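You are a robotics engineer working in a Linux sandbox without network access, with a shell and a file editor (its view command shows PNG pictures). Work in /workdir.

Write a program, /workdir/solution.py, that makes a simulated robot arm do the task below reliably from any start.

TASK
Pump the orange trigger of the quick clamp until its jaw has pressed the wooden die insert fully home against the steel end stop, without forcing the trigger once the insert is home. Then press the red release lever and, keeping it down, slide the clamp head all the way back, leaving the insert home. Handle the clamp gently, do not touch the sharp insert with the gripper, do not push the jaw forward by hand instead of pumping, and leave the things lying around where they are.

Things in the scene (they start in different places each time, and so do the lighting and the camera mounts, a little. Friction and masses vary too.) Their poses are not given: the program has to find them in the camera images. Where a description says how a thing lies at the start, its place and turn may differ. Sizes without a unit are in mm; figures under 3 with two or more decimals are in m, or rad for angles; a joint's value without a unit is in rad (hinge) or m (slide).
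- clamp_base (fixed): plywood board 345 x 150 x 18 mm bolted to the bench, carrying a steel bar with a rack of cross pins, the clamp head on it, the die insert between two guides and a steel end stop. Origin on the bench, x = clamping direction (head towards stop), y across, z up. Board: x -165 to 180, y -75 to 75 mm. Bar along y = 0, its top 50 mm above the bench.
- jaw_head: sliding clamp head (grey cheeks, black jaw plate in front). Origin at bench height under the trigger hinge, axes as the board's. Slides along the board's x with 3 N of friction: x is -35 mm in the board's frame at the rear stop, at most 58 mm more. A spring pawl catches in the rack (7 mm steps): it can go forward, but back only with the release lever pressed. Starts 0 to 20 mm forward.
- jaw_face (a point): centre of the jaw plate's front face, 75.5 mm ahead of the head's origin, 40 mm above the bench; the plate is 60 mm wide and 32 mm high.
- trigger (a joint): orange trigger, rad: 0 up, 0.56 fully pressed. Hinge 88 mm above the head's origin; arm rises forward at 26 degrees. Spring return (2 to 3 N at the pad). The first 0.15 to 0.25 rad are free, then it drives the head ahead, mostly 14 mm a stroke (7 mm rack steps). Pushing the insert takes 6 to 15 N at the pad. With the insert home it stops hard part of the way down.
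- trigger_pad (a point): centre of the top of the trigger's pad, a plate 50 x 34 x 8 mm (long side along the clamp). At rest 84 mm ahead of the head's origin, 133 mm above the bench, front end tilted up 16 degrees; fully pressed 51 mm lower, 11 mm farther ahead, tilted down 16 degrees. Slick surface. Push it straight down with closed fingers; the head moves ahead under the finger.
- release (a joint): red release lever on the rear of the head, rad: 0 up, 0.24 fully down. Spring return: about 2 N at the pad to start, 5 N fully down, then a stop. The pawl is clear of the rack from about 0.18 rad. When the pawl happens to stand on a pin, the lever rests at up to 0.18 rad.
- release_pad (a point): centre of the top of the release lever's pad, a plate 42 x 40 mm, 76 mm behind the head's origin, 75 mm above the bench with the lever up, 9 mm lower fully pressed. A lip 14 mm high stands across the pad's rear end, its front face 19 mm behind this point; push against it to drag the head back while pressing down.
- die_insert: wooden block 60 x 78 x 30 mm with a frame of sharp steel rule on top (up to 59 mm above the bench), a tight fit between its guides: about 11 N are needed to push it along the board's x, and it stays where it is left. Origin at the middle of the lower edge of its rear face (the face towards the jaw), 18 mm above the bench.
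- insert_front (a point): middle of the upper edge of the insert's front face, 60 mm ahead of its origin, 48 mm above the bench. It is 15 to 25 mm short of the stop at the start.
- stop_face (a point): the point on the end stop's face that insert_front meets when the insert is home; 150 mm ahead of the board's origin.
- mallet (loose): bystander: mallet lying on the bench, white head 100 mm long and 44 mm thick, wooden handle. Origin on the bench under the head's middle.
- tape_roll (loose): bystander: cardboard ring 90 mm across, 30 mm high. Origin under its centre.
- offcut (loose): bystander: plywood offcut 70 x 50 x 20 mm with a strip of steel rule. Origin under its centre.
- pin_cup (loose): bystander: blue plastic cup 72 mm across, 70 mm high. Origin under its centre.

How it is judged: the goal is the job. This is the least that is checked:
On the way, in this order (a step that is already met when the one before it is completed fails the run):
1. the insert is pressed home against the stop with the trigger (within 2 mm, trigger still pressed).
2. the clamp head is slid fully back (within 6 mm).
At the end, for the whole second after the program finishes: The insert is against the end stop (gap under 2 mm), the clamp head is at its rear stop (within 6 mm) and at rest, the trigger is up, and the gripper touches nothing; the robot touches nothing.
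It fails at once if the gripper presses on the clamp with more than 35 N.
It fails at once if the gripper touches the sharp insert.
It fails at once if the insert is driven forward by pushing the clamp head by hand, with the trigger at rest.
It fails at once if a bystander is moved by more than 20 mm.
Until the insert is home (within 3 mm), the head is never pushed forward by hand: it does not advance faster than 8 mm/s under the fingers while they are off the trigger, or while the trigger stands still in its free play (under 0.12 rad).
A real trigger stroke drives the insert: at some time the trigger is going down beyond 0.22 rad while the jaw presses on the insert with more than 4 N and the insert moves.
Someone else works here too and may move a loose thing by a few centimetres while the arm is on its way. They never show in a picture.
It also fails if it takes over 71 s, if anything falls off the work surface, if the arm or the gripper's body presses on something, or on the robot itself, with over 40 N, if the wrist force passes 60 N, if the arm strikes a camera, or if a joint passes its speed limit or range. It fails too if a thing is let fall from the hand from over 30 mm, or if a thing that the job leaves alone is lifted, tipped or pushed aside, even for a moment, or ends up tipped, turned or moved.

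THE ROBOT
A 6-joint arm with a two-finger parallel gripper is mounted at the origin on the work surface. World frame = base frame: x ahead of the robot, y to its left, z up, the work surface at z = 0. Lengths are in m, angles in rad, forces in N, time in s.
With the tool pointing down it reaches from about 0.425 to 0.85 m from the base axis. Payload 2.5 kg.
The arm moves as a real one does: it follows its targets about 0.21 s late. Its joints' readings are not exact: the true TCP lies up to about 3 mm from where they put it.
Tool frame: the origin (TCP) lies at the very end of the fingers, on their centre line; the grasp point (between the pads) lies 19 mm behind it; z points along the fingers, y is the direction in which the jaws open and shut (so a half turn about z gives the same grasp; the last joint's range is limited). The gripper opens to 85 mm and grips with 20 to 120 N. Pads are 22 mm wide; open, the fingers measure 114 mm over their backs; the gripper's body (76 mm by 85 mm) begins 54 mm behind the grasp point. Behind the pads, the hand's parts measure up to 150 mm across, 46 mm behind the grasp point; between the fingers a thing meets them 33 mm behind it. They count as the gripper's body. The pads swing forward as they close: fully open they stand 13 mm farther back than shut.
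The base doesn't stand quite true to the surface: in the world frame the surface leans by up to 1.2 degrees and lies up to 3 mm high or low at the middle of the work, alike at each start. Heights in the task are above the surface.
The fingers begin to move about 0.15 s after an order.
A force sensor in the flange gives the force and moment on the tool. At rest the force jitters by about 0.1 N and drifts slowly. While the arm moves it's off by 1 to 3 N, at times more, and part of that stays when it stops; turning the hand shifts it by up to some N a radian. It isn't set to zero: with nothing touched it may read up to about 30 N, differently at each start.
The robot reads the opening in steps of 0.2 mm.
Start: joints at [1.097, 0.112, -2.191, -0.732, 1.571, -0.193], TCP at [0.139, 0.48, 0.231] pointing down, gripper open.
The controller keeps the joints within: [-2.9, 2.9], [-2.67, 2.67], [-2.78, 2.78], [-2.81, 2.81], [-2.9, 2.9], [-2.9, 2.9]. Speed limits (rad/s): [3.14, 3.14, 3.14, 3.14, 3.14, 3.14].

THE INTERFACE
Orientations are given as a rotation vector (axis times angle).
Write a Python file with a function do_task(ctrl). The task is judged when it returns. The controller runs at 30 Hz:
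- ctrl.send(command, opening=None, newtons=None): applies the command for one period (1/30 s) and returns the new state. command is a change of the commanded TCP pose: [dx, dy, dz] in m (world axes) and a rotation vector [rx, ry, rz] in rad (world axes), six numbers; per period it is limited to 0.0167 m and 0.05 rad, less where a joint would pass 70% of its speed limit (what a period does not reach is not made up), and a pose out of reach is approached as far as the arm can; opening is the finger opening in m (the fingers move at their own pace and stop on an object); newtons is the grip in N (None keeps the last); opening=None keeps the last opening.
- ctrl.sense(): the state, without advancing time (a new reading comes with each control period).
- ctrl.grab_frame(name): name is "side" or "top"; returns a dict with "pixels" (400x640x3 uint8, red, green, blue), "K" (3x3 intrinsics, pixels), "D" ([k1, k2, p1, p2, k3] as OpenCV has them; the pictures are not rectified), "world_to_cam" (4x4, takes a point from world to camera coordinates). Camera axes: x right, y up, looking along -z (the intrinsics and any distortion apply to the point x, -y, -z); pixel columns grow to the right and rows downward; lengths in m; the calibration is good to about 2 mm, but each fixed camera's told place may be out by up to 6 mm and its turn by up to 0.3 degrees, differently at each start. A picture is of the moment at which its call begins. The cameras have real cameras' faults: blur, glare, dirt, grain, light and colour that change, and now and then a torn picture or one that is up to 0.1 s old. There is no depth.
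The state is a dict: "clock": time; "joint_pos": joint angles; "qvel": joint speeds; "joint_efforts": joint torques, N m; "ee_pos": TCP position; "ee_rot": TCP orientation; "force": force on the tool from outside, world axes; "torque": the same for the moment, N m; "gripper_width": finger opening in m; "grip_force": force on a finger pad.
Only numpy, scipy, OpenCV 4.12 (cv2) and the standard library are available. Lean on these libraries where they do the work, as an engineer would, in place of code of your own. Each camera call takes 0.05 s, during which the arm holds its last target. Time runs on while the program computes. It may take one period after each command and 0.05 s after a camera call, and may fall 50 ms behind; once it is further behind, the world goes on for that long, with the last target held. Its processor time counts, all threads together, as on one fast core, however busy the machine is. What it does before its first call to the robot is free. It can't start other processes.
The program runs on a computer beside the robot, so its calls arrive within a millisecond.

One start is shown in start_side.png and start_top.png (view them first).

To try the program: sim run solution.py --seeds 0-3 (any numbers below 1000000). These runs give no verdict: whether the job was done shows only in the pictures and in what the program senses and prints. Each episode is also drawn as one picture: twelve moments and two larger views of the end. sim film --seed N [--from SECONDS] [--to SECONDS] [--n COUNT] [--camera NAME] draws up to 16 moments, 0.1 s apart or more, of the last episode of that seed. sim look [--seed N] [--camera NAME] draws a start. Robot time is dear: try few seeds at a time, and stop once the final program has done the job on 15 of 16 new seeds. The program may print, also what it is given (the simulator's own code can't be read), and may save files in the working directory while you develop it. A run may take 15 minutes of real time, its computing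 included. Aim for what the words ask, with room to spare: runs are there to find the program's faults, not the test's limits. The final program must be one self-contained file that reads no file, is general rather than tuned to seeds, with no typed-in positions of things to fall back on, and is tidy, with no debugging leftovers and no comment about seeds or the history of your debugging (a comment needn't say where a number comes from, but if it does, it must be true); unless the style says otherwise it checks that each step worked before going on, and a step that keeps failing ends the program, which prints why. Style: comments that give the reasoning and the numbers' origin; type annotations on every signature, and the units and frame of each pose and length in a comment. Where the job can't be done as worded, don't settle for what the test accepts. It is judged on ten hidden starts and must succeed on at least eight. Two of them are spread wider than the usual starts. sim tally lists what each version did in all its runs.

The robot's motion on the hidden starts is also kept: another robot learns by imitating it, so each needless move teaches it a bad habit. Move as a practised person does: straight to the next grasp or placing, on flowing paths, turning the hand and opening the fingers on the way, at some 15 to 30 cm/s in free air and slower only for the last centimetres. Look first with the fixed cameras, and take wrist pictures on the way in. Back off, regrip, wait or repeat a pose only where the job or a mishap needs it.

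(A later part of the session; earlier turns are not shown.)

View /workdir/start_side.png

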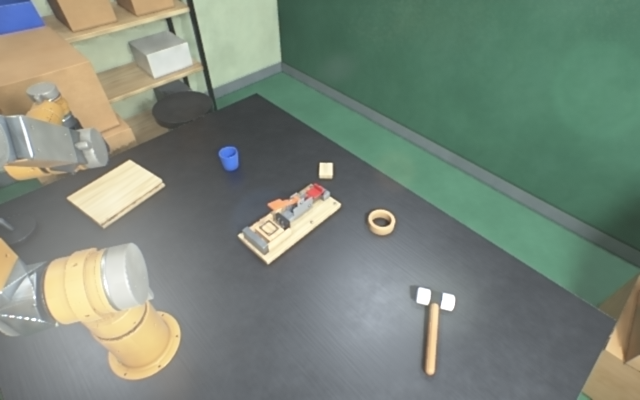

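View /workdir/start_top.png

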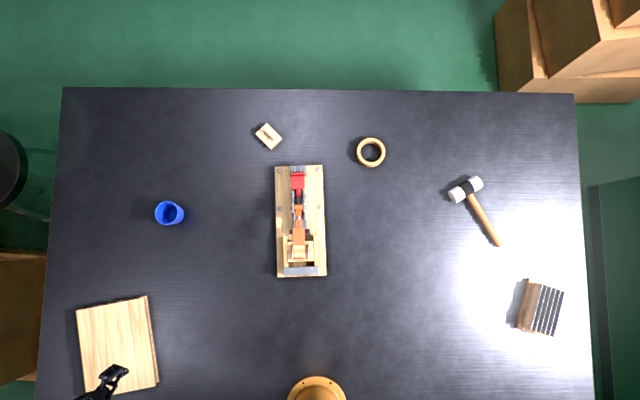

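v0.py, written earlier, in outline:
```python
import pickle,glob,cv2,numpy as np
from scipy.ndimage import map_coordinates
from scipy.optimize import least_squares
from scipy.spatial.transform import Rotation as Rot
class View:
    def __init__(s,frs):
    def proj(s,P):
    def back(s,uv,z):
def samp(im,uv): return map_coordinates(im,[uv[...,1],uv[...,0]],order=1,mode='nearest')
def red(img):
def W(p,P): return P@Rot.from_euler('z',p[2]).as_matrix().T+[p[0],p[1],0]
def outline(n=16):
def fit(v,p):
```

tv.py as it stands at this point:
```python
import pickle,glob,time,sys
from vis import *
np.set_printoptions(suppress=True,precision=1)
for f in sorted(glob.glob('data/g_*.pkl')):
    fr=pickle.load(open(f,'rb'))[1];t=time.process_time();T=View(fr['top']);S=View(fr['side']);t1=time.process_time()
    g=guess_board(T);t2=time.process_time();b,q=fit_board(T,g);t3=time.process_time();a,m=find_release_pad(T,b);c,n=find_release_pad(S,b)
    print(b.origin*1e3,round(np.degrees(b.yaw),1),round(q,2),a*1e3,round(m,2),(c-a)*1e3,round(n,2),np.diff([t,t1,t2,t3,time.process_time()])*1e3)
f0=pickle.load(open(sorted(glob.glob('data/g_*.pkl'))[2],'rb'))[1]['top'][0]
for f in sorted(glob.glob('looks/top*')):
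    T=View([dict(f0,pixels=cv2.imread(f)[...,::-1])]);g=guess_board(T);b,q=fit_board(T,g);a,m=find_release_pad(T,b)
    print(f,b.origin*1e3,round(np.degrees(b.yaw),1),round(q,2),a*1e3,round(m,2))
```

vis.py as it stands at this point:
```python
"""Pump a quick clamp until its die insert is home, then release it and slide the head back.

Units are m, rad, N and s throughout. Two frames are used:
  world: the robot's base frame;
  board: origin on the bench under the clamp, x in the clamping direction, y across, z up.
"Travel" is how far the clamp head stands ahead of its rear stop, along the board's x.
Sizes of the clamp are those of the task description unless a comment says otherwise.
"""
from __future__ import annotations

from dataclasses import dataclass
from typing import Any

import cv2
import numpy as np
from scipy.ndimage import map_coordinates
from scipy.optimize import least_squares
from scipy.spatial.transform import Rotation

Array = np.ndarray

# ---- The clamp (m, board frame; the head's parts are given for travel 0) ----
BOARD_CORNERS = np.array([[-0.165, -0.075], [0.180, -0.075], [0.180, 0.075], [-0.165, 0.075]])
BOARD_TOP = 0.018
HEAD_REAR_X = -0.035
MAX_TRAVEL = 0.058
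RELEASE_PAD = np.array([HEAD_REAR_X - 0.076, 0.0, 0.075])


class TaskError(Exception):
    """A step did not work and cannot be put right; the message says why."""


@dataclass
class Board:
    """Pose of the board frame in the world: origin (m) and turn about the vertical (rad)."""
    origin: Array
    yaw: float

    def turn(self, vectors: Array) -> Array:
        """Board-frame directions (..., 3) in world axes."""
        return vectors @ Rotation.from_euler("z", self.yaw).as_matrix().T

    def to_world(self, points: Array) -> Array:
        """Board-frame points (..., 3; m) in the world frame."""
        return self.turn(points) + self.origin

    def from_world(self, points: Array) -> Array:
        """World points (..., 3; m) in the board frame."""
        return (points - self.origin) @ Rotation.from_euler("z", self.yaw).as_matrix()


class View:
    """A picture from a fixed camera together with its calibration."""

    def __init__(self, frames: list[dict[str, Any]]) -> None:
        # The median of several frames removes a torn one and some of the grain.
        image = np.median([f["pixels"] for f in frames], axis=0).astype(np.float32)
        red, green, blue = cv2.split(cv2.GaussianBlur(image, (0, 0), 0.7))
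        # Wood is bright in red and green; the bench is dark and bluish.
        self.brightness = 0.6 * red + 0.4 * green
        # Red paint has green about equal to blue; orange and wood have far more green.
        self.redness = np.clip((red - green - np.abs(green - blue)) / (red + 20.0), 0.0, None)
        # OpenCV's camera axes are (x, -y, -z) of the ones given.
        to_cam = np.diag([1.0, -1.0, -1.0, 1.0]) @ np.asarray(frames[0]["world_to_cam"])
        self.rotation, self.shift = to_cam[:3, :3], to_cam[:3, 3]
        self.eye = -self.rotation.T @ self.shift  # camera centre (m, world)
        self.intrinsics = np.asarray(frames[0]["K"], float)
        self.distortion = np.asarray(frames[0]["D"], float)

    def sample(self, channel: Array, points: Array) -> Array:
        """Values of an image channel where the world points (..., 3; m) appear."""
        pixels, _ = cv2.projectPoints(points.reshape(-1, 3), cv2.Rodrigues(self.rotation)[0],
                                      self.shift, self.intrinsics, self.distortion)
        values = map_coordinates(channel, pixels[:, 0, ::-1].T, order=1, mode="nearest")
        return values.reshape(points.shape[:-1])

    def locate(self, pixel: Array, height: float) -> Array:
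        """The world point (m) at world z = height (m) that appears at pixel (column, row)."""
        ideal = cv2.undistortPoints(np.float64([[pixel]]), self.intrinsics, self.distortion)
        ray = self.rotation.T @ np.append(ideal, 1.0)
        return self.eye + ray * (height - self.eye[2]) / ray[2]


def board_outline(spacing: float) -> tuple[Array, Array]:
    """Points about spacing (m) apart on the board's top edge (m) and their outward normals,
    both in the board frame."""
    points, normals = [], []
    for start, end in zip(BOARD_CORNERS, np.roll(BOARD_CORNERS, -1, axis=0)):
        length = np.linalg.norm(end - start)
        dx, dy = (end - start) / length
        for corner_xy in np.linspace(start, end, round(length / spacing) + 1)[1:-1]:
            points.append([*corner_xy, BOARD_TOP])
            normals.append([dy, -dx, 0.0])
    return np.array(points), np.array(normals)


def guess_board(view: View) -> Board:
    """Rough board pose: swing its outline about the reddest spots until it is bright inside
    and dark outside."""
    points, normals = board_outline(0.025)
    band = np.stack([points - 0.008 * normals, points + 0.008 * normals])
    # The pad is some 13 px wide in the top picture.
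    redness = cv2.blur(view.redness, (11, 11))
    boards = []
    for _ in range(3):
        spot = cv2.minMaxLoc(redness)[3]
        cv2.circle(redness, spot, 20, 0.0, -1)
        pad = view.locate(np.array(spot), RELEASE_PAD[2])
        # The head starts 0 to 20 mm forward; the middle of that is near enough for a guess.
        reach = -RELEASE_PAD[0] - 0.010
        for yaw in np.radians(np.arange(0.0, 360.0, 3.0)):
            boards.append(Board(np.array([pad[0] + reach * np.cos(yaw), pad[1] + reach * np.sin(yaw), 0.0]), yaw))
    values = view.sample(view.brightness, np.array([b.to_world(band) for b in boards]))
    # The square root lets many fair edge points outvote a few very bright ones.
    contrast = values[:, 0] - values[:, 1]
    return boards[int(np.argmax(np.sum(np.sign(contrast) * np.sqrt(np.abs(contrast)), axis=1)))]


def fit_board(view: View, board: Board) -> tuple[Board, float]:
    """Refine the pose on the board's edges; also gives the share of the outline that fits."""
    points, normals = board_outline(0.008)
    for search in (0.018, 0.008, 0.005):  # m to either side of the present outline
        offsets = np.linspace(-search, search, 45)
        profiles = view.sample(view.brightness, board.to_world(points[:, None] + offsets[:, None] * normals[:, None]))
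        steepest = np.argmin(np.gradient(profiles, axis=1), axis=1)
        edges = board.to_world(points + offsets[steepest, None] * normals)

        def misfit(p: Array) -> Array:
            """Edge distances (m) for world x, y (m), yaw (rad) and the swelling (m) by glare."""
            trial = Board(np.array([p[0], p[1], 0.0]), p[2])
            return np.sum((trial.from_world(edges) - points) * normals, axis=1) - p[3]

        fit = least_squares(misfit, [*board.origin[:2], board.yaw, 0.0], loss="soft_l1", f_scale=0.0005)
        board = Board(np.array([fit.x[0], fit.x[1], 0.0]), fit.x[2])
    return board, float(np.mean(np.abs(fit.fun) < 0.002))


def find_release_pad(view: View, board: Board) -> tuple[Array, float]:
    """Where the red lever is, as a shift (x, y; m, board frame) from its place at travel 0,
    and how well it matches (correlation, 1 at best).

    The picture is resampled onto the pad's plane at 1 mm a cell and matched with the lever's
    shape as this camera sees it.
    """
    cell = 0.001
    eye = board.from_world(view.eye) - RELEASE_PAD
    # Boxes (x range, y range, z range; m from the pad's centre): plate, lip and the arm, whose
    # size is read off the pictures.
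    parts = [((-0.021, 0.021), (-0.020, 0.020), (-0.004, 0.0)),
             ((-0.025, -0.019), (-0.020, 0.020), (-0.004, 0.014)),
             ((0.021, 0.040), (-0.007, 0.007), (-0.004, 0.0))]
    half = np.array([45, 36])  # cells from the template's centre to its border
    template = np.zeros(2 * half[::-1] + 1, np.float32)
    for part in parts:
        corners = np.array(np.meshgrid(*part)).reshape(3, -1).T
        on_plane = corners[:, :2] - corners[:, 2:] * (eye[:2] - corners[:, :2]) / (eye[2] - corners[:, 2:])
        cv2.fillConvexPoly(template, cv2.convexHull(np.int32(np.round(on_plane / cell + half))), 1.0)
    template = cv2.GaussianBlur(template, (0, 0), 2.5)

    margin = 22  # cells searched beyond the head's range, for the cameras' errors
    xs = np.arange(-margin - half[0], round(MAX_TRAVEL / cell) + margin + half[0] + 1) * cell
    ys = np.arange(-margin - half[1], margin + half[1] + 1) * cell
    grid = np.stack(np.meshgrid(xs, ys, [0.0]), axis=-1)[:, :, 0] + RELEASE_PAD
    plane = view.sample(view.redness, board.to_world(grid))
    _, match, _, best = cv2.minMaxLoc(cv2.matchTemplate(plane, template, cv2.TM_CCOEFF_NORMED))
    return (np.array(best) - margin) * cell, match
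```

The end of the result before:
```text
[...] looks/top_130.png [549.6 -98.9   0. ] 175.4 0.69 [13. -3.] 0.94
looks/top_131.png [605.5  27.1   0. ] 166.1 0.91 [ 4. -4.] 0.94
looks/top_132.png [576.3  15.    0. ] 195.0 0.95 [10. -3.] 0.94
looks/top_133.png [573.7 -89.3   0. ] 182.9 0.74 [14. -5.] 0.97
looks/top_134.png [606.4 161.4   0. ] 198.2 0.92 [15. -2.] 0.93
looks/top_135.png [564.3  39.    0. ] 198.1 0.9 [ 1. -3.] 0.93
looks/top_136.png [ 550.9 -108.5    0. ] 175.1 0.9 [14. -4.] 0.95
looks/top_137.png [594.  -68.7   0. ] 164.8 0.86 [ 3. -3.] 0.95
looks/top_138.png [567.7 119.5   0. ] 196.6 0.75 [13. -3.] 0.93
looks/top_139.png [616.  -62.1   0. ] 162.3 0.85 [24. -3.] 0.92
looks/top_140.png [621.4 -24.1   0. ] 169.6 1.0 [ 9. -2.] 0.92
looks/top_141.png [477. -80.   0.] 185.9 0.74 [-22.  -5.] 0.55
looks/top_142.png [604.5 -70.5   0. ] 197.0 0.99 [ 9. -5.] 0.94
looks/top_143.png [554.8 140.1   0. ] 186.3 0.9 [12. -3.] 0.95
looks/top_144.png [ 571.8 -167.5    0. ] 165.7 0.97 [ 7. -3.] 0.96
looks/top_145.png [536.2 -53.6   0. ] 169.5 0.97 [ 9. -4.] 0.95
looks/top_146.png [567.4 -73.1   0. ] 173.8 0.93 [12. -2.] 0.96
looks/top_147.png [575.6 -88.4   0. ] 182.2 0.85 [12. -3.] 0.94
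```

```bash
cd /workdir; cat > dbg.py <<'E'
import pickle,glob,time,sys
from vis import *
import v0
fs=sorted(glob.glob('data/g_*.pkl'))
f0=pickle.load(open(fs[2],'rb'))[1]['top'][0]
L=[pickle.load(open(fs[i],'rb'))[1]['top'] for i in (0,7)]+[[dict(f0,pixels=cv2.imread(f'looks/top_{i}.png')[...,::-1])] for i in (119,141,130,102,133,122)]
rows=[]
for fr in L:
    T=View(fr);g=guess_board(T);b,q=fit_board(T,g)
    print(g,b)
    im=v0.ortho(v0.View(fr),[*g.origin[:2],g.yaw],.018).copy()
    P,N=board_outline(.008)
    for p in P: cv2.circle(im,(int((p[0]+.18)*2000),int((.09-p[1])*2000)),2,(0,255,0),-1)
    rows.append(im)
cv2.imwrite('z.png',np.vstack([np.hstack(rows[i:i+2]) for i in range(0,8,2)])[...,::-1])
E
python3 dbg.py
```

View /workdir/z.png

```text
Board(origin=array([0.52240695, 0.00522506, 0.        ]), yaw=np.float64(3.193952531149623)) Board(origin=array([0.53614757, 0.0054313 , 0.        ]), yaw=np.float64(3.194646142817261))
Board(origin=array([0.52093774, 0.05872686, 0.        ]), yaw=np.float64(3.036872898470133)) Board(origin=array([0.52061609, 0.05682697, 0.        ]), yaw=np.float64(2.997341155654318))
Board(origin=array([0.5467664 , 0.06262589, 0.        ]), yaw=np.float64(3.4033920413889427)) Board(origin=array([0.55210331, 0.06327027, 0.        ]), yaw=np.float64(3.3564482425140802))
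Board(origin=array([ 0.47711182, -0.07634969,  0.        ]), yaw=np.float64(3.246312408709453)) Board(origin=array([ 0.47704853, -0.07996912,  0.        ]), yaw=np.float64(3.2450016379719133))
Board(origin=array([ 0.55774682, -0.10057742,  0.        ]), yaw=np.float64(3.0892327760299634)) Board(origin=array([ 0.54956993, -0.0989199 ,  0.        ]), yaw=np.float64(3.060730204230473))
Board(origin=array([0.52540326, 0.01578979, 0.        ]), yaw=np.float64(3.036872898470133)) Board(origin=array([0.52448666, 0.0144911 , 0.        ]), yaw=np.float64(3.026942637785684))
Board(origin=array([ 0.57307957, -0.08433586,  0.        ]), yaw=np.float64(3.193952531149623)) Board(origin=array([ 0.57366344, -0.08925116,  0.        ]), yaw=np.float64(3.192958973196732))
Board(origin=array([0.5639419 , 0.12470685, 0.        ]), yaw=np.float64(3.351032163829113)) Board(origin=array([0.56608387, 0.12327042, 0.        ]), yaw=np.float64(3.3438873976049908))
```

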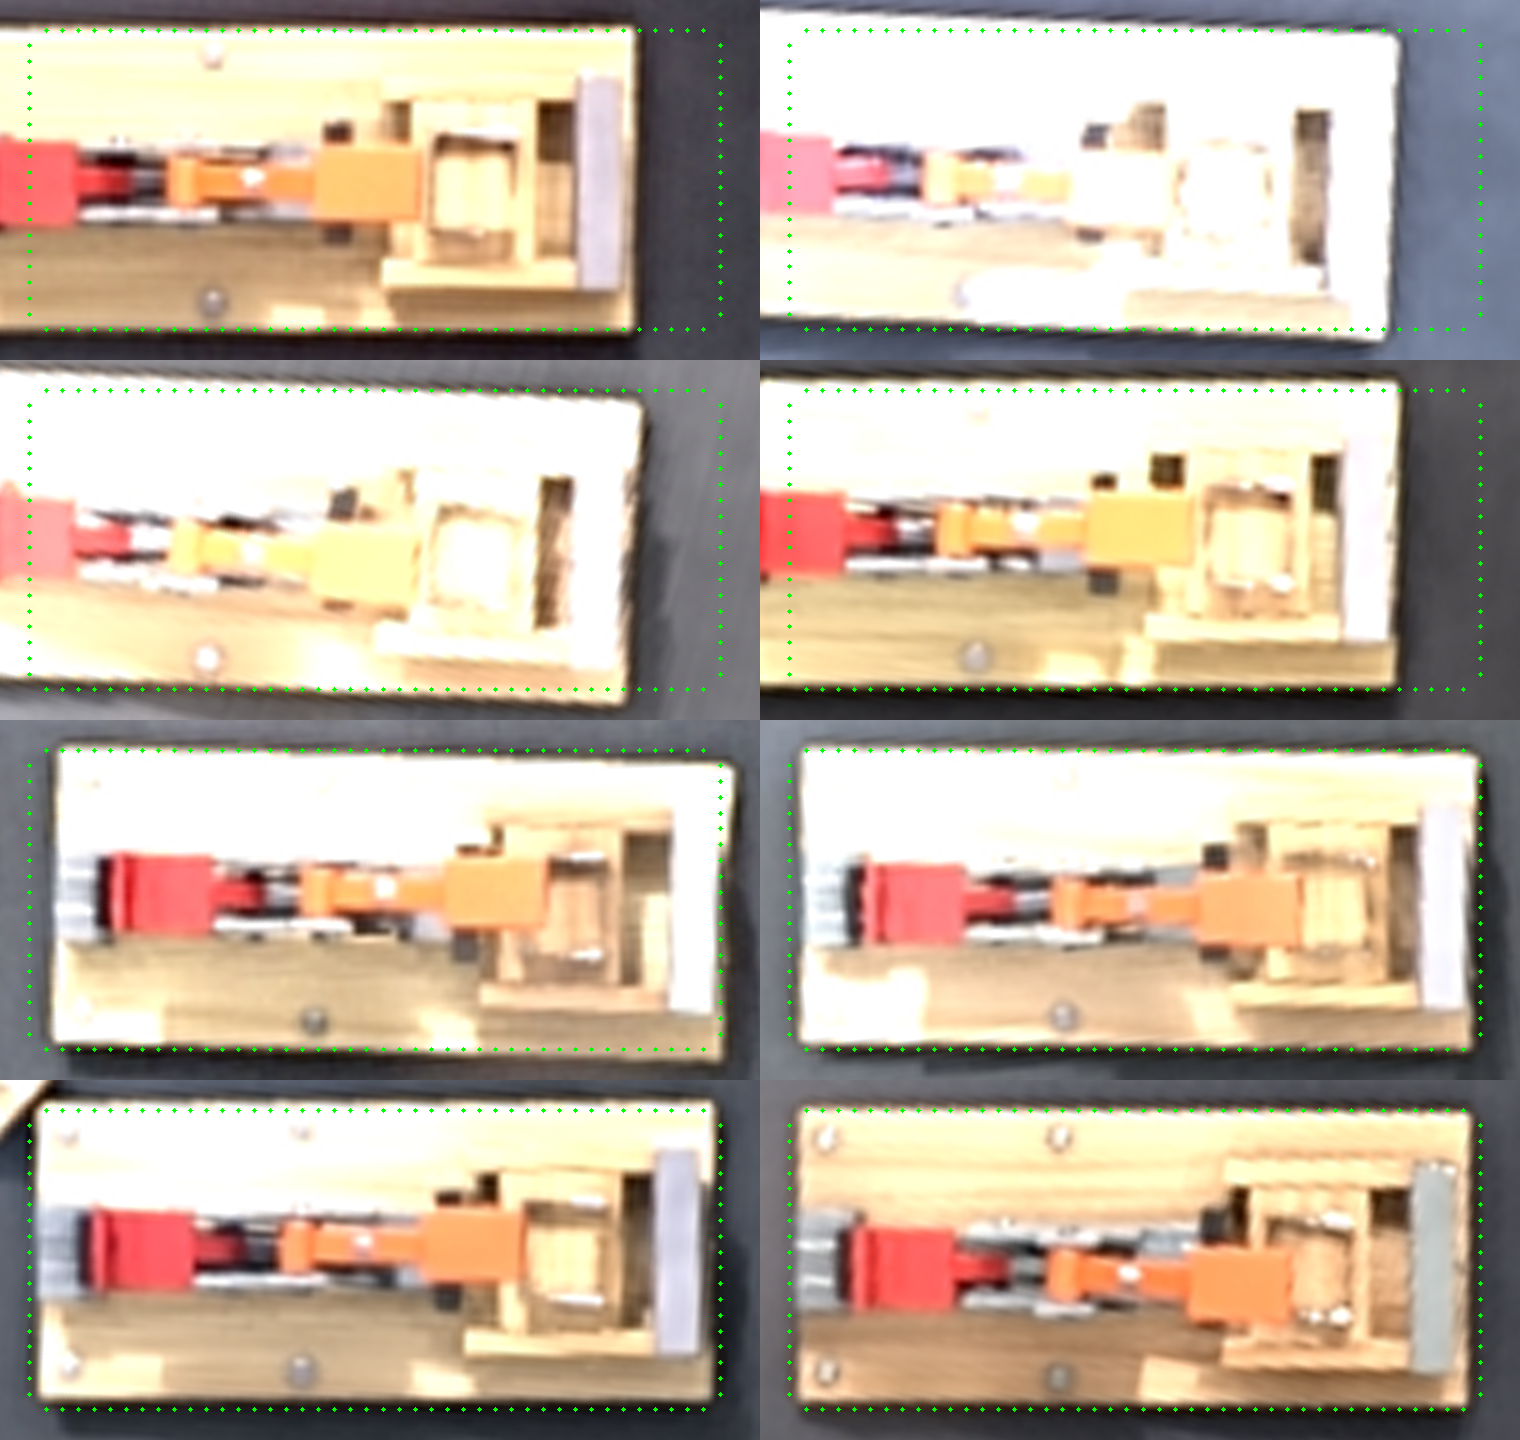

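```bash
cd /workdir; python3 - <<'E'
s=open('vis.py').read()
a=s.index('def guess_board'); b=s.index('def fit_board')
s=s[:a]+'''def guess_board(view: View) -> Board:
    """Rough board pose: swing its outline about the reddest spots until it is bright inside
    and dark outside."""
    points, normals = board_outline(0.025)
    band = np.stack([points - 0.008 * normals, points + 0.008 * normals])
    # The pad is some 13 px wide in the top picture and the whole lever some 25 px long.
    redness = cv2.blur(view.redness, (11, 11))
    spots = []
    for _ in range(3):
        pixel = cv2.minMaxLoc(redness)[3]
        cv2.circle(redness, pixel, 30, 0.0, -1)
        spots.append(view.locate(np.array(pixel), RELEASE_PAD[2]) * [1.0, 1.0, 0.0])
    yaws = np.radians(np.arange(0.0, 360.0, 2.0))
    turns = Rotation.from_euler("z", yaws).as_matrix()
    # The head starts 0 to 20 mm forward, which sets the way from the pad to the board's origin.
    reaches = -RELEASE_PAD[0] - np.array([0.0, 0.010, 0.020])
    origins = np.array([spot + reach * turns[:, :, 0] for spot in spots for reach in reaches])
    outlines = origins[:, :, None, None] + np.einsum("yij,bpj->ybpi", turns, band)
    values = view.sample(view.brightness, outlines)
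    contrast = values[:, :, 0] - values[:, :, 1]
    # The square root lets many fair edge points outvote a few very bright ones.
    score = np.sum(np.sign(contrast) * np.sqrt(np.abs(contrast)), axis=-1)
    place, turn = np.unravel_index(np.argmax(score), score.shape)
    return Board(origins[place, turn], yaws[turn])


'''+s[b:]
s=s.replace("(0.018, 0.008, 0.005)","(0.014, 0.008, 0.005)")
open('vis.py','w').write(s)
E
python3 tv.py | awk 'NR<=8 || /-22/ || /119|141/'
cat > rec.py <<'E'

import pickle as _p, time as _t
class _Rec:
    def __init__(s,c): s.c=c; s.log=[]; s.frames=[]; s.cum=np.zeros(3)
    def send(s,cmd,opening=None,newtons=None):
        st=s.c.send(cmd,opening,newtons); s.cum=s.cum+np.array(cmd[:3]); s.log.append(dict(st,cum=s.cum,cmd=np.array(cmd))); return st
    def sense(s): return s.c.sense()
    def grab_frame(s,n):
        t=s.c.sense()['clock']; f=s.c.grab_frame(n); s.frames.append((t,n,f)); return f
_inner=do_task
NOTES={}
def do_task(ctrl):
    r=_Rec(ctrl); s0=ctrl.sense()
    try: _inner(r)
    finally:
        fn='/workdir/data/r_%d.pkl'%_t.time_ns(); _p.dump(dict(s0=s0,log=r.log,frames=r.frames,notes=NOTES),open(fn,'wb')); print('LOG',fn)
E
cat > e1.py <<'E'

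def do_task(ctrl):
    top=View([ctrl.grab_frame('top') for _ in range(3)]); side=View([ctrl.grab_frame('side') for _ in range(3)])
    b,q=fit_board(top,guess_board(top)); sh,m=find_release_pad(top,b); sh2,m2=find_release_pad(side,b)
    print(b,q,sh,m,sh2,m2); NOTES['board']=(b.origin,b.yaw)
    st=ctrl.sense(); S=dict(t=np.array(st['ee_pos']),st=st)
    def step(p,rz=np.zeros(3),o=None):
        S['st']=ctrl.send(np.r_[p-S['t'],rz],o); S['t']=p.copy(); return S['st']
    def move(p,T):
        a=S['t'].copy();n=int(T*30)
        for i in range(1,n+1):
            u=i/n;step(a+(p-a)*(3*u*u-2*u**3))
    def hold(n): return np.mean([step(S['t'])['force'] for _ in range(n)][-4:],0)
    s=sh[0]; y=sh[1]
    goal=b.to_world(np.array([-.035+s+.084+.002,y,.160]))
    R0=Rotation.from_rotvec(st['ee_rot']); R1=Rotation.from_euler('z',b.yaw+np.pi)*Rotation.from_euler('x',np.pi); dr=(R1*R0.inv()).as_rotvec()
    a=S['t'].copy();n=100;pu=0
    pol=lambda p:np.array([np.hypot(*p[:2]),np.arctan2(p[1],p[0]),p[2]])
    for i in range(1,n+1):
        u=i/n;u=3*u*u-2*u**3;c=pol(a)+(pol(goal)-pol(a))*u;c[2]=a[2]+(goal[2]-a[2])*u**3
        step(np.array([c[0]*np.cos(c[1]),c[0]*np.sin(c[1]),c[2]]),dr*(u-pu),0.);pu=u
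    hold(20); print('err',S['st']['ee_pos']-S['t'])
    for k in range(5):
        f0=hold(10); z=.160; hard=False
        while z>.078:
            z-=.020/30; fr=np.clip((.136-z)/.052,0,1)
            st=step(b.to_world(np.array([-.035+s+.084+.002+.020*fr,y,z])))
            if st['force'][2]-f0[2]>17: hard=True;break
        print(k,'bottom',z,st['ee_pos'][2],st['force']-f0,st['clock'])
        step(S['t']+[0,0,.003])
        move(S['t']*[1,1,0]+[0,0,.150],1.3); hold(8)
        r1=find_release_pad(View([ctrl.grab_frame('top')]),b); r2=find_release_pad(View([ctrl.grab_frame('side')]),b); print(r1,r2)
        s=min(s+.014,.0495)
        move(b.to_world(np.array([-.035+s+.084+.002,y,.160])),.5)
        if hard and z>.088: break
E
cat vis.py e1.py rec.py > dev.py; sim run dev.py --seeds 0
```

```text
[565.3   6.8   0. ] 182.9 0.81 [ 0. -3.] 0.93 [-3.  4.] 0.9 [55.  50.6 12.2 13.1]
[620.1  11.3   0. ] 165.0 0.98 [10. -3.] 0.95 [5. 0.] 0.9 [48.8 39.3 11.5 13.2]
[601.   -0.2   0. ] 161.9 0.92 [11. -3.] 0.95 [13. 12.] 0.9 [50.7 35.4 11.  12.3]
[563.3 180.4   0. ] 196.4 0.96 [5. 0.] 0.9 [ 5. 20.] 0.9 [48.  41.5 12.3 12.6]
[605.5 104.9   0. ] 164.2 0.88 [10. -4.] 0.92 [5. 5.] 0.81 [45.8 36.6 11.8 12.8]
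[551.8  84.2   0. ] 175.6 0.87 [22. -4.] 0.87 [-5.  0.] 0.87 [47.6 43.6 12.1 13.8]
[552.6  59.8   0. ] 170.1 0.92 [ 6. -3.] 0.94 [2. 0.] 0.86 [45.7 40.9 12.1 12.9]
[564.6  50.2   0. ] 171.8 0.96 [ 2. -4.] 0.94 [1. 7.] 0.89 [48.8 49.5 12.5 13.2]
looks/top_119.png [590.3  71.8   0. ] 192.4 0.92 [ 2. -5.] 0.88
looks/top_138.png [567.7 119.5   0. ] 196.6 0.75 [13. -3.] 0.93
looks/top_141.png [519.3 -75.5   0. ] 185.9 0.92 [ 0. -5.] 0.94
seed 0: ran (18.32 s, 0.06 s of it while the program computed)
  peaks (forces smoothed over 0.04 s; joint_speed as a share of its limit): {'wrist_N': 18.07, 'joint_speed': 0.18}
  printed:
    Board(origin=array([ 6.00981882e-01, -1.92597282e-04,  0.00000000e+00]), yaw=np.float64(2.82584712173484)) 0.9166666666666666 [ 0.011 -0.003] 0.9527599215507507 [0.024 0.009] 0.8966102004051208
    err [0.00072939 0.00146669 0.00348977]
    0 bottom 0.07799999999999978 0.08624838585447042 [-6.2967373   1.24071216 12.41197799] 8.7917
    (array([ 0.027, -0.003]), 0.9631843566894531) (array([0.035, 0.007]), 0.8911294937133789)
    1 bottom 0.0899999999999997 0.09967562091492622 [-4.83684983  1.37391922 17.16894459] 14.825
    (array([ 0.036, -0.003]), 0.9684278964996338) (array([0.044, 0.007]), 0.8841641545295715)
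    LOG /workdir/data/r_1799213410712579798.pkl
seed 0 drawn, picture: /workdir/pics/film_9_0.png
1 run
```

```bash
cd /workdir; python3 -c "import matplotlib; print(matplotlib.__version__)"; cat > pl.py <<'E'
import pickle,glob,sys,numpy as np
from scipy.spatial.transform import Rotation as R
def load(i=-1):
    f=sorted(glob.glob('data/r_*.pkl'))[i] if isinstance(i,int) else i
    d=pickle.load(open(f,'rb'));o,yaw=d['notes']['board'];M=R.from_euler('z',yaw).as_matrix();L=d['log']
    g=lambda k:np.array([l[k] for l in L])
    return d,g('clock'),(g('ee_pos')-o)@M*1e3,(g('cum')+d['s0']['ee_pos']-o)@M*1e3,g('force')@M,g('torque')@M
if __name__=='__main__':
    d,t,p,c,f,m=load(int(sys.argv[1]));np.set_printoptions(suppress=True,precision=1,linewidth=200)
    a,b,n=float(sys.argv[2]),float(sys.argv[3]),int(sys.argv[4]);I=np.where((t>=a)&(t<=b))[0]
    f0=f[np.argmin(abs(t-float(sys.argv[5])))] if len(sys.argv)>5 else f[I[0]]
    for i in I[::n]: print('%.2f'%t[i],p[i],c[i],f[i]-f0)
E
python3 pl.py -1 0 4.5 5; echo; python3 pl.py -1 4.5 16.5 2
```

View /workdir/pics/film_9_0.png

```text
0.39 [ 589.1 -311.8  227.9] [ 588.9 -311.8  227.9] [0. 0. 0.]
0.56 [ 588.7 -311.9  228. ] [ 582.6 -312.4  227.9] [ 0.8  0.1 -0.1]
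0.72 [ 582.8 -313.2  229.5] [ 568.1 -313.6  227.9] [ 0.8  0.1 -0.6]
0.89 [ 569.4 -314.7  231. ] [ 546.2 -314.5  227.9] [ 0.6  0.1 -1.2]
1.06 [ 548.7 -316.1  232. ] [ 517.7 -314.3  227.8] [ 0.4 -0.7 -0.1]
1.23 [ 521.6 -315.9  231.5] [ 483.7 -312.   227.6] [-1.1 -0.1 -0.2]
1.39 [ 488.8 -314.   231.3] [ 445.3 -306.5  227.1] [-0.8 -1.4 -1.1]
1.56 [ 451.4 -309.1  230.8] [ 403.6 -297.1  226.1] [-0.7 -0.5 -0.1]
1.73 [ 410.5 -300.5  229.9] [ 360.1 -283.2  224.5] [-2.8 -1.1 -0.8]
1.89 [ 367.5 -287.5  228.5] [ 316.2 -264.7  222.1] [-4.7 -0.6  0.1]
2.06 [ 323.7 -269.9  226.1] [ 273.2 -241.6  218.6] [-4.3  0.7 -0.3]
2.23 [ 280.7 -247.8  222.8] [ 232.5 -214.6  214. ] [-4.4  1.8  0.3]
2.39 [ 239.6 -221.5  218.4] [ 195.1 -184.4  208.2] [-5.5  2.4 -0.8]
2.56 [ 201.6 -192.   212.8] [ 162.  -152.4  201.3] [-6.6  2.3  0.4]
2.73 [ 167.7 -160.4  206.1] [ 133.6 -119.9  193.6] [-7.3  2.5 -1.5]
2.89 [ 138.  -128.2  199. ] [110.2 -88.5 185.5] [-7.7  4.7  0.5]
3.06 [113.1 -96.8 191.5] [ 91.7 -59.8 177.5] [-8.6  4.1  0.6]
3.23 [ 93.8 -67.6 183.5] [ 77.9 -35.5 170.3] [-8.1  6.3  0.9]
3.39 [ 79.2 -42.4 176.2] [ 68.6 -17.1 164.5] [-7.4  6.2  0.2]
3.56 [ 69.9 -23.1 169.7] [ 63.3  -5.9 160.9] [-8.6  7.1 -0.7]
3.73 [ 64.4 -10.9 165.5] [ 62.  -3. 160.] [-7.6  6.8 -0.6]
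3.89 [ 62.4  -6.2 164. ] [ 62.  -3. 160.] [-8.1  6.5 -0.3]
4.06 [ 61.9  -5.1 163.7] [ 62.  -3. 160.] [-7.4  5.9  0.2]
4.22 [ 61.8  -4.8 163.6] [ 62.  -3. 160.] [-7.8  6.   0.1]
4.39 [ 61.8  -4.6 163.5] [ 62.  -3. 160.] [-7.7  6.1 -0.3]

4.53 [ 61.8  -4.5 163.4] [ 62.  -3. 160.] [0. 0. 0.]
4.59 [ 61.8  -4.5 163.4] [ 62.  -3. 160.] [-0.2  0.1 -0.2]
4.66 [ 61.7  -4.4 163.4] [ 62.  -3. 160.] [-0.1  0.3  0.1]
4.72 [ 61.7  -4.4 163.4] [ 62.   -3.  159.3] [-0.2  0.1 -0.1]
4.79 [ 61.7  -4.4 163.4] [ 62.  -3. 158.] [ 0.1  0.4 -0.1]
4.86 [ 61.6  -4.5 163.1] [ 62.   -3.  156.6] [-0.1  0.5 -0.1]
4.92 [ 61.6  -4.5 162.2] [ 62.   -3.  155.3] [-0.1  0.2 -0. ]
4.99 [ 61.7  -4.4 161. ] [ 62.  -3. 154.] [-0.3  0.6 -0.1]
5.06 [ 61.8  -4.4 159.8] [ 62.   -3.  152.6] [-0.5  0.8 -0.2]
5.12 [ 61.8  -4.4 158.5] [ 62.   -3.  151.3] [ 0.3  1.1 -0.1]
5.19 [ 61.8  -4.4 157.2] [ 62.  -3. 150.] [0.  1.7 0.6]
5.26 [ 61.7  -4.4 155.9] [ 62.   -3.  148.6] [-0.4  1.3  0.7]
5.33 [ 61.7  -4.4 154.6] [ 62.   -3.  147.3] [-0.3  0.6 -0.5]
5.39 [ 61.7  -4.4 153.3] [ 62.  -3. 146.] [-0.1  0.3  0.2]
5.46 [ 61.7  -4.4 152. ] [ 62.   -3.  144.6] [-0.2  1.2  0.4]
5.53 [ 61.7  -4.4 150.7] [ 62.   -3.  143.3] [-0.6  1.2  0.4]
5.59 [ 61.7  -4.4 149.3] [ 62.  -3. 142.] [0.3 0.8 0.2]
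5.66 [ 61.7  -4.4 148. ] [ 62.   -3.  140.6] [-0.5  0.7  0.1]
5.72 [ 61.7  -4.4 146.7] [ 62.   -3.  139.3] [-1.2  1.1  0.5]
5.79 [ 61.7  -4.4 145.4] [ 62.  -3. 138.] [-0.7  0.9  0.4]
5.86 [ 61.7  -4.4 144. ] [ 62.   -3.  136.6] [-0.5  0.2  0.1]
5.92 [ 61.7  -4.4 142.7] [ 62.3  -3.  135.3] [-0.9  0.7  0.4]
5.99 [ 61.7  -4.4 141.4] [ 62.8  -3.  134. ] [-0.7  0.   0.2]
6.06 [ 61.9  -4.4 140. ] [ 63.3  -3.  132.6] [-0.5  0.2  0. ]
6.12 [ 62.2  -4.4 138.7] [ 63.8  -3.  131.3] [-0.3  0.2 -0.3]
6.19 [ 62.6  -4.3 137.4] [ 64.3  -3.  130. ] [-0.7  0.7 -0.1]
6.26 [ 63.   -4.2 136. ] [ 64.8  -3.  128.6] [-0.5  0.9 -0.2]
6.33 [ 63.4  -4.1 134.7] [ 65.3  -3.  127.3] [-0.3  0.6  0.4]
6.39 [ 63.9  -4.  133.4] [ 65.8  -3.  126. ] [-0.9  0.7  0.2]
6.46 [ 64.4  -3.9 132. ] [ 66.4  -3.  124.6] [-0.4  0.6  0.2]
6.53 [ 64.6  -3.9 131. ] [ 66.9  -3.  123.3] [-0.3  1.   2.1]
6.59 [ 64.7  -4.  130.1] [ 67.4  -3.  122. ] [-0.4  0.8  2.6]
6.66 [ 65.5  -4.  128.6] [ 67.9  -3.  120.6] [-0.8  0.5  2.6]
6.72 [ 66.1  -4.1 127. ] [ 68.4  -3.  119.3] [-1.   0.6  2.4]
6.79 [ 66.7  -4.2 125.7] [ 68.9  -3.  118. ] [-0.2  1.2  2.1]
6.86 [ 67.4  -4.2 124.2] [ 69.4  -3.  116.6] [-0.3  1.   2.2]
6.92 [ 67.9  -4.3 122.8] [ 70.   -3.  115.3] [-0.1  0.6  2.5]
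6.99 [ 68.5  -4.3 121.4] [ 70.5  -3.  114. ] [-0.6  1.   2.3]
7.06 [ 69.   -4.3 120.1] [ 71.   -3.  112.6] [-0.4  1.3  2.2]
7.12 [ 69.6  -4.3 118.8] [ 71.5  -3.  111.3] [-0.2  1.   2.8]
7.19 [ 70.1  -4.4 117.4] [ 72.  -3. 110.] [-0.9  0.6  2.6]
7.26 [ 70.6  -4.5 116.1] [ 72.5  -3.  108.6] [-1.1  0.6  1.8]
7.33 [ 70.9  -4.5 115.1] [ 73.   -3.  107.3] [-0.2  1.4  5.5]
7.39 [ 71.   -4.7 114.3] [ 73.5  -3.  106. ] [0.4 1.2 7.3]
7.46 [ 71.4  -4.8 113.1] [ 74.1  -3.  104.6] [0.6 1.3 7.3]
7.53 [ 71.8  -4.9 111.9] [ 74.6  -3.  103.3] [0.5 0.7 8.3]
7.59 [ 72.2  -4.9 110.7] [ 75.1  -3.  102. ] [1.  0.6 8.9]
7.66 [ 72.9  -5.  109.2] [ 75.6  -3.  100.6] [0.4 0.2 6.3]
7.72 [ 74.1  -5.  107.1] [76.1 -3.  99.3] [1.2 0.1 4.5]
7.79 [ 74.6  -4.9 105.8] [76.6 -3.  98. ] [ 0.6 -0.3  4.8]
7.86 [ 75.2  -4.9 104.3] [77.1 -3.  96.6] [-0.1  0.2  4.5]
7.92 [ 76.   -4.8 102.6] [77.6 -3.  95.3] [ 0.3 -0.2  3.8]
7.99 [ 76.1  -4.9 101.8] [78.2 -3.  94. ] [1.3 1.1 6.1]
8.06 [ 76.3  -4.9 100.8] [78.7 -3.  92.6] [2.2 0.5 8.6]
8.12 [76.5 -5.  99.8] [79.2 -3.  91.3] [2.8 0.5 9.8]
8.19 [77.  -5.  98.6] [79.7 -3.  90. ] [ 3.2  0.7 10.8]
8.26 [77.4 -5.1 97.4] [80.2 -3.  88.6] [ 3.7  1.3 12. ]
8.32 [77.8 -5.1 96.3] [80.7 -3.  87.3] [ 4.6  2.2 13.8]
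8.39 [78.6 -5.2 94.5] [81.2 -3.  86. ] [3.2 0.8 9. ]
8.46 [79.7 -5.1 92.6] [81.7 -3.  84.6] [3.5 0.4 8.1]
8.53 [80.3 -5.  91.1] [82.  -3.  83.3] [2.2 0.2 5.5]
8.59 [80.9 -5.  89.5] [82. -3. 82.] [2.  0.3 5.7]
8.66 [81.  -5.  88.5] [82.  -3.  80.6] [3.7 1.4 7.8]
8.72 [81.1 -5.  87.4] [82.  -3.  79.3] [ 5.3  1.1 11.2]
8.79 [81.2 -5.1 86.2] [82. -3. 78.] [ 6.3  1.  12.3]
8.86 [81.3 -5.2 85. ] [82.  -3.  81.1] [ 7.9  1.1 13.8]
8.93 [81.6 -5.2 84.3] [82.  -3.  82.1] [ 7.8  1.  13.3]
8.99 [81.5 -5.2 84.5] [82.  -3.  84.1] [ 7.4  1.3 13.1]
9.06 [81.5 -5.2 85. ] [82.  -3.  86.9] [6.  1.1 9.9]
9.12 [81.6 -5.2 86. ] [82.  -3.  90.3] [ 0.4 -0.3  4.7]
9.19 [82.  -4.8 87.5] [82.  -3.  94.4] [-0.8  1.4  2.6]
9.26 [82.5 -4.7 89.8] [82.  -3.  98.9] [-0.3  0.7  1.7]
9.32 [82.7 -4.7 93.3] [ 82.   -3.  103.8] [-0.8  0.1  0.8]
9.39 [82.9 -4.7 97.5] [ 82.   -3.  108.9] [0.2 0.6 1. ]
9.46 [ 82.2  -4.7 102.7] [ 82.   -3.  114.2] [-1.   1.1  2.5]
9.53 [ 82.1  -4.7 107.6] [ 82.   -3.  119.5] [-0.9  0.5  0.1]
9.59 [ 82.2  -4.6 112.5] [ 82.   -3.  124.7] [-1.2  0.6  1.5]
9.66 [ 81.7  -4.7 118.1] [ 82.   -3.  129.7] [-1.6  1.6  1.7]
9.72 [ 81.7  -4.7 123.2] [ 82.   -3.  134.4] [-1.2  1.   0.4]
9.79 [ 81.8  -4.7 128.2] [ 82.   -3.  138.7] [-0.5  0.6  0.9]
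9.86 [ 81.8  -4.7 133.1] [ 82.   -3.  142.5] [-0.2  0.8  0.7]
9.93 [ 82.3  -4.6 137.1] [ 82.   -3.  145.6] [-0.4  0.7  0.2]
9.99 [ 82.2  -4.6 141.3] [ 82.  -3. 148.] [ 0.5  0.8 -0.5]
10.06 [ 82.   -4.7 145. ] [ 82.   -3.  149.5] [-0.3 -0.5  0.1]
10.12 [ 81.9  -4.7 148. ] [ 82.  -3. 150.] [-0.6 -0.6 -0.1]
10.19 [ 81.9  -4.7 150.2] [ 82.  -3. 150.] [-0.5  0.   0.3]
10.26 [ 81.9  -4.7 151.6] [ 82.  -3. 150.] [-0.2  0.9 -0.2]
10.32 [ 81.9  -4.6 152.2] [ 82.  -3. 150.] [-0.7  0.8  0.1]
10.39 [ 82.   -4.5 152.6] [ 82.  -3. 150.] [-0.5  0.7 -0.5]
10.56 [ 81.9  -4.4 153. ] [ 81.7  -3.  150.5] [-0.3  0.5 -0. ]
10.62 [ 81.9  -4.4 153.1] [ 81.   -3.  151.7] [-0.4  0.6 -0. ]
10.69 [ 81.7  -4.4 153.4] [ 79.9  -3.  153.5] [-0.7  0.5  0. ]
10.76 [ 81.2  -4.4 154.3] [ 78.7  -3.  155.5] [0.1 1.1 0.3]
10.82 [ 80.4  -4.4 155.7] [ 77.6  -3.  157.4] [-0.2  1.2  0.2]
10.89 [ 79.3  -4.4 157.4] [ 76.6  -3.  158.9] [-0.3  0.6  0.3]
10.96 [ 78.2  -4.4 159.2] [ 76.1  -3.  159.9] [-0.6  0.3 -0.8]
11.03 [ 77.2  -4.4 160.8] [ 76.  -3. 160.] [-0.5  0.8 -0.3]
11.09 [ 76.5  -4.5 162.1] [ 76.  -3. 160.] [-0.3  0.9 -0.4]
11.16 [ 76.2  -4.4 162.7] [ 76.  -3. 160.] [ 0.4  0.9 -0.7]
11.22 [ 76.1  -4.4 162.9] [ 76.  -3. 160.] [-0.   1.  -0.7]
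11.29 [ 76.   -4.4 163. ] [ 76.  -3. 160.] [ 0.4  1.2 -1. ]
11.36 [ 75.9  -4.4 163.1] [ 76.   -3.  159.3] [ 0.5  1.1 -0.9]
11.43 [ 75.9  -4.4 163.2] [ 76.  -3. 158.] [ 0.1  1.  -0.8]
11.49 [ 75.9  -4.4 163.2] [ 76.   -3.  156.6] [ 0.5  1.1 -0.9]
11.56 [ 75.5  -4.5 163. ] [ 76.   -3.  155.3] [ 0.4  0.9 -0.3]
11.62 [ 75.   -4.6 162.4] [ 76.  -3. 154.] [0.2 0.9 0.3]
11.69 [ 75.   -4.6 161. ] [ 76.   -3.  152.6] [-0.2  1.1  0.5]
11.76 [ 75.4  -4.5 159.2] [ 76.   -3.  151.3] [-0.4  1.1  0.4]
11.82 [ 75.5  -4.5 157.6] [ 76.  -3. 150.] [-0.5  0.6  0.2]
11.89 [ 75.6  -4.5 156.2] [ 76.   -3.  148.6] [-1.4  0.8 -0.3]
11.96 [ 75.6  -4.5 154.8] [ 76.   -3.  147.3] [-1.4  0.2 -0.2]
12.03 [ 75.6  -4.5 153.4] [ 76.  -3. 146.] [-0.8  1.3 -0.5]
12.09 [ 75.7  -4.4 152.1] [ 76.   -3.  144.6] [-0.9  0.4  0.2]
12.16 [ 75.7  -4.5 150.7] [ 76.   -3.  143.3] [-0.6  0.3 -0.1]
12.22 [ 75.7  -4.5 149.4] [ 76.  -3. 142.] [-0.2  0.4  0.2]
12.29 [ 75.7  -4.5 148. ] [ 76.   -3.  140.6] [0.3 0.3 0.1]
12.36 [ 75.7  -4.4 146.7] [ 76.   -3.  139.3] [0.  0.1 0.3]
12.43 [ 75.7  -4.5 145.4] [ 76.  -3. 138.] [ 0.2  0.3 -0.1]
12.49 [ 75.7  -4.4 144. ] [ 76.   -3.  136.6] [-0.5 -0.   0.6]
12.56 [ 75.7  -4.4 142.7] [ 76.3  -3.  135.3] [-0.3  0.   0.2]
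12.62 [ 75.7  -4.4 141.4] [ 76.8  -3.  134. ] [-0.4  0.3  0.1]
12.69 [ 75.9  -4.4 140. ] [ 77.3  -3.  132.6] [-0.3  0.5  0.1]
12.76 [ 76.2  -4.4 138.7] [ 77.8  -3.  131.3] [-0.4  0.1  0.6]
12.82 [ 76.6  -4.3 137.4] [ 78.3  -3.  130. ] [-0.9  0.1  0.2]
12.89 [ 77.   -4.2 136. ] [ 78.8  -3.  128.6] [-0.5  0.8  0.4]
12.96 [ 77.4  -4.1 134.7] [ 79.3  -3.  127.3] [-1.   1.   0.7]
13.03 [ 77.9  -4.  133.4] [ 79.8  -3.  126. ] [-1.   1.2  0.3]
13.09 [ 78.3  -3.9 132. ] [ 80.4  -3.  124.6] [-0.8  0.3  0.4]
13.16 [ 78.4  -3.9 131.1] [ 80.9  -3.  123.3] [-0.8  0.7  2.7]
13.22 [ 78.7  -4.1 130.1] [ 81.4  -3.  122. ] [-0.7  1.4  2.7]
13.29 [ 79.5  -4.1 128.5] [ 81.9  -3.  120.6] [-0.7  1.9  1.9]
13.36 [ 80.2  -4.1 127. ] [ 82.4  -3.  119.3] [-0.3  1.6  2.5]
13.43 [ 80.8  -4.2 125.6] [ 82.9  -3.  118. ] [0.2 0.9 2.6]
13.49 [ 81.4  -4.3 124.2] [ 83.4  -3.  116.6] [0.6 1.1 2.3]
13.56 [ 82.   -4.3 122.8] [ 84.   -3.  115.3] [-0.1  1.2  2.3]
13.62 [ 82.5  -4.3 121.5] [ 84.5  -3.  114. ] [-0.7  1.8  2. ]
13.69 [ 83.   -4.4 120.1] [ 85.   -3.  112.6] [-1.   1.1  2.5]
13.76 [ 83.6  -4.4 118.8] [ 85.5  -3.  111.3] [-1.4  1.2  1.9]
13.82 [ 84.1  -4.5 117.4] [ 86.  -3. 110.] [-0.9  1.2  2.1]
13.89 [ 84.4  -4.5 116.4] [ 86.5  -3.  108.6] [0.5 0.8 5.4]
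13.96 [ 84.5  -4.7 115.5] [ 87.   -3.  107.3] [1.8 1.2 7.4]
14.03 [ 85.   -4.8 114.2] [ 87.5  -3.  106. ] [1.2 0.9 7. ]
14.09 [ 85.5  -4.9 113. ] [ 88.1  -3.  104.6] [1.7 0.8 8. ]
14.16 [ 85.9  -4.9 111.8] [ 88.6  -3.  103.3] [1.5 0.6 8.7]
14.22 [ 86.2  -5.  110.7] [ 89.1  -3.  102. ] [1.9 0.6 9.6]
14.29 [ 86.9  -5.  109.1] [ 89.6  -3.  100.6] [-0.4  0.3  6.4]
14.36 [ 87.1  -5.1 108.3] [90.1 -3.  99.3] [ 2.8  1.5 11.5]
14.43 [ 87.2  -5.1 107.4] [90.6 -3.  98. ] [ 2.7  1.7 12.6]
14.49 [ 87.8  -5.2 105.9] [91.1 -3.  96.6] [ 2.9  1.2 12.6]
14.56 [ 88.4  -5.2 104.6] [91.6 -3.  95.3] [ 3.5  1.7 12.6]
14.62 [ 88.9  -5.3 103.2] [92.2 -3.  94. ] [ 3.2  1.6 11.7]
14.69 [ 89.6  -5.3 101.7] [92.7 -3.  92.6] [ 3.2  0.5 10.4]
14.76 [ 89.9  -5.3 100.6] [93.2 -3.  91.3] [ 4.5  1.3 14. ]
14.82 [90.  -5.4 99.7] [93.7 -3.  90. ] [ 5.3  1.4 16.3]
14.89 [90.3 -5.4 98.7] [93.7 -3.  93.1] [ 5.6  1.8 18. ]
14.96 [91.  -5.4 98. ] [93.7 -3.  93.9] [ 3.7  0.8 15. ]
15.03 [91.  -5.4 98.1] [93.7 -3.  95.6] [ 2.   0.8 14.5]
15.09 [90.9 -5.4 98.6] [93.7 -3.  97.8] [ 0.4  0.2 11.2]
15.16 [91.2 -5.3 99.4] [ 93.7  -3.  100.7] [-1.4  0.3  6.6]
15.22 [ 92.3  -5.  100. ] [ 93.7  -3.  104. ] [-1.2  0.4  4. ]
15.29 [ 93.4  -4.8 101.2] [ 93.7  -3.  107.8] [-0.9  0.5  1.4]
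15.36 [ 93.9  -4.7 103.8] [ 93.7  -3.  111.8] [-1.1  1.   0.5]
15.43 [ 94.5  -4.6 106.9] [ 93.7  -3.  116. ] [-1.2  0.5  0.5]
15.49 [ 94.8  -4.6 110.5] [ 93.7  -3.  120.4] [0.1 1.  1. ]
15.56 [ 94.1  -4.6 115.2] [ 93.7  -3.  124.8] [-1.4  1.6  1.1]
15.62 [ 93.7  -4.7 119.8] [ 93.7  -3.  129.1] [-2.3 -0.2  1.3]
15.69 [ 93.7  -4.7 124. ] [ 93.7  -3.  133.2] [-1.7  0.1  0.6]
15.76 [ 93.7  -4.7 128.3] [ 93.7  -3.  137.1] [-1.7 -0.1  0.6]
15.82 [ 93.6  -4.7 132.5] [ 93.7  -3.  140.7] [-0.6  0.7  0.6]
15.89 [ 93.8  -4.7 136.3] [ 93.7  -3.  143.8] [-0.2  0.3 -0.2]
15.96 [ 94.   -4.6 139.8] [ 93.7  -3.  146.4] [-0.2  0.  -0.4]
16.02 [ 93.8  -4.6 143.4] [ 93.7  -3.  148.3] [-0.8  1.1  0.2]
16.09 [ 93.7  -4.6 146.5] [ 93.7  -3.  149.5] [-0.3  0.   0. ]
16.16 [ 93.6  -4.6 148.9] [ 93.7  -3.  150. ] [-0.1  0.5 -0.3]
16.23 [ 93.6  -4.6 150.8] [ 93.7  -3.  150. ] [-0.6  0.6  0. ]
16.29 [ 93.6  -4.6 151.9] [ 93.7  -3.  150. ] [-0.2  0.8  0.2]
16.36 [ 93.6  -4.6 152.4] [ 93.7  -3.  150. ] [0.1 0.9 0.3]
16.43 [ 93.7  -4.6 152.7] [ 93.7  -3.  150. ] [0.2 0.8 0.1]
Traceback (most recent call last):
  File "<string>", line 1, in <module>
    import matplotlib; print(matplotlib.__version__)
    ^^^^^^^^^^^^^^^^^
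ModuleNotFoundError: No module named 'matplotlib'
```

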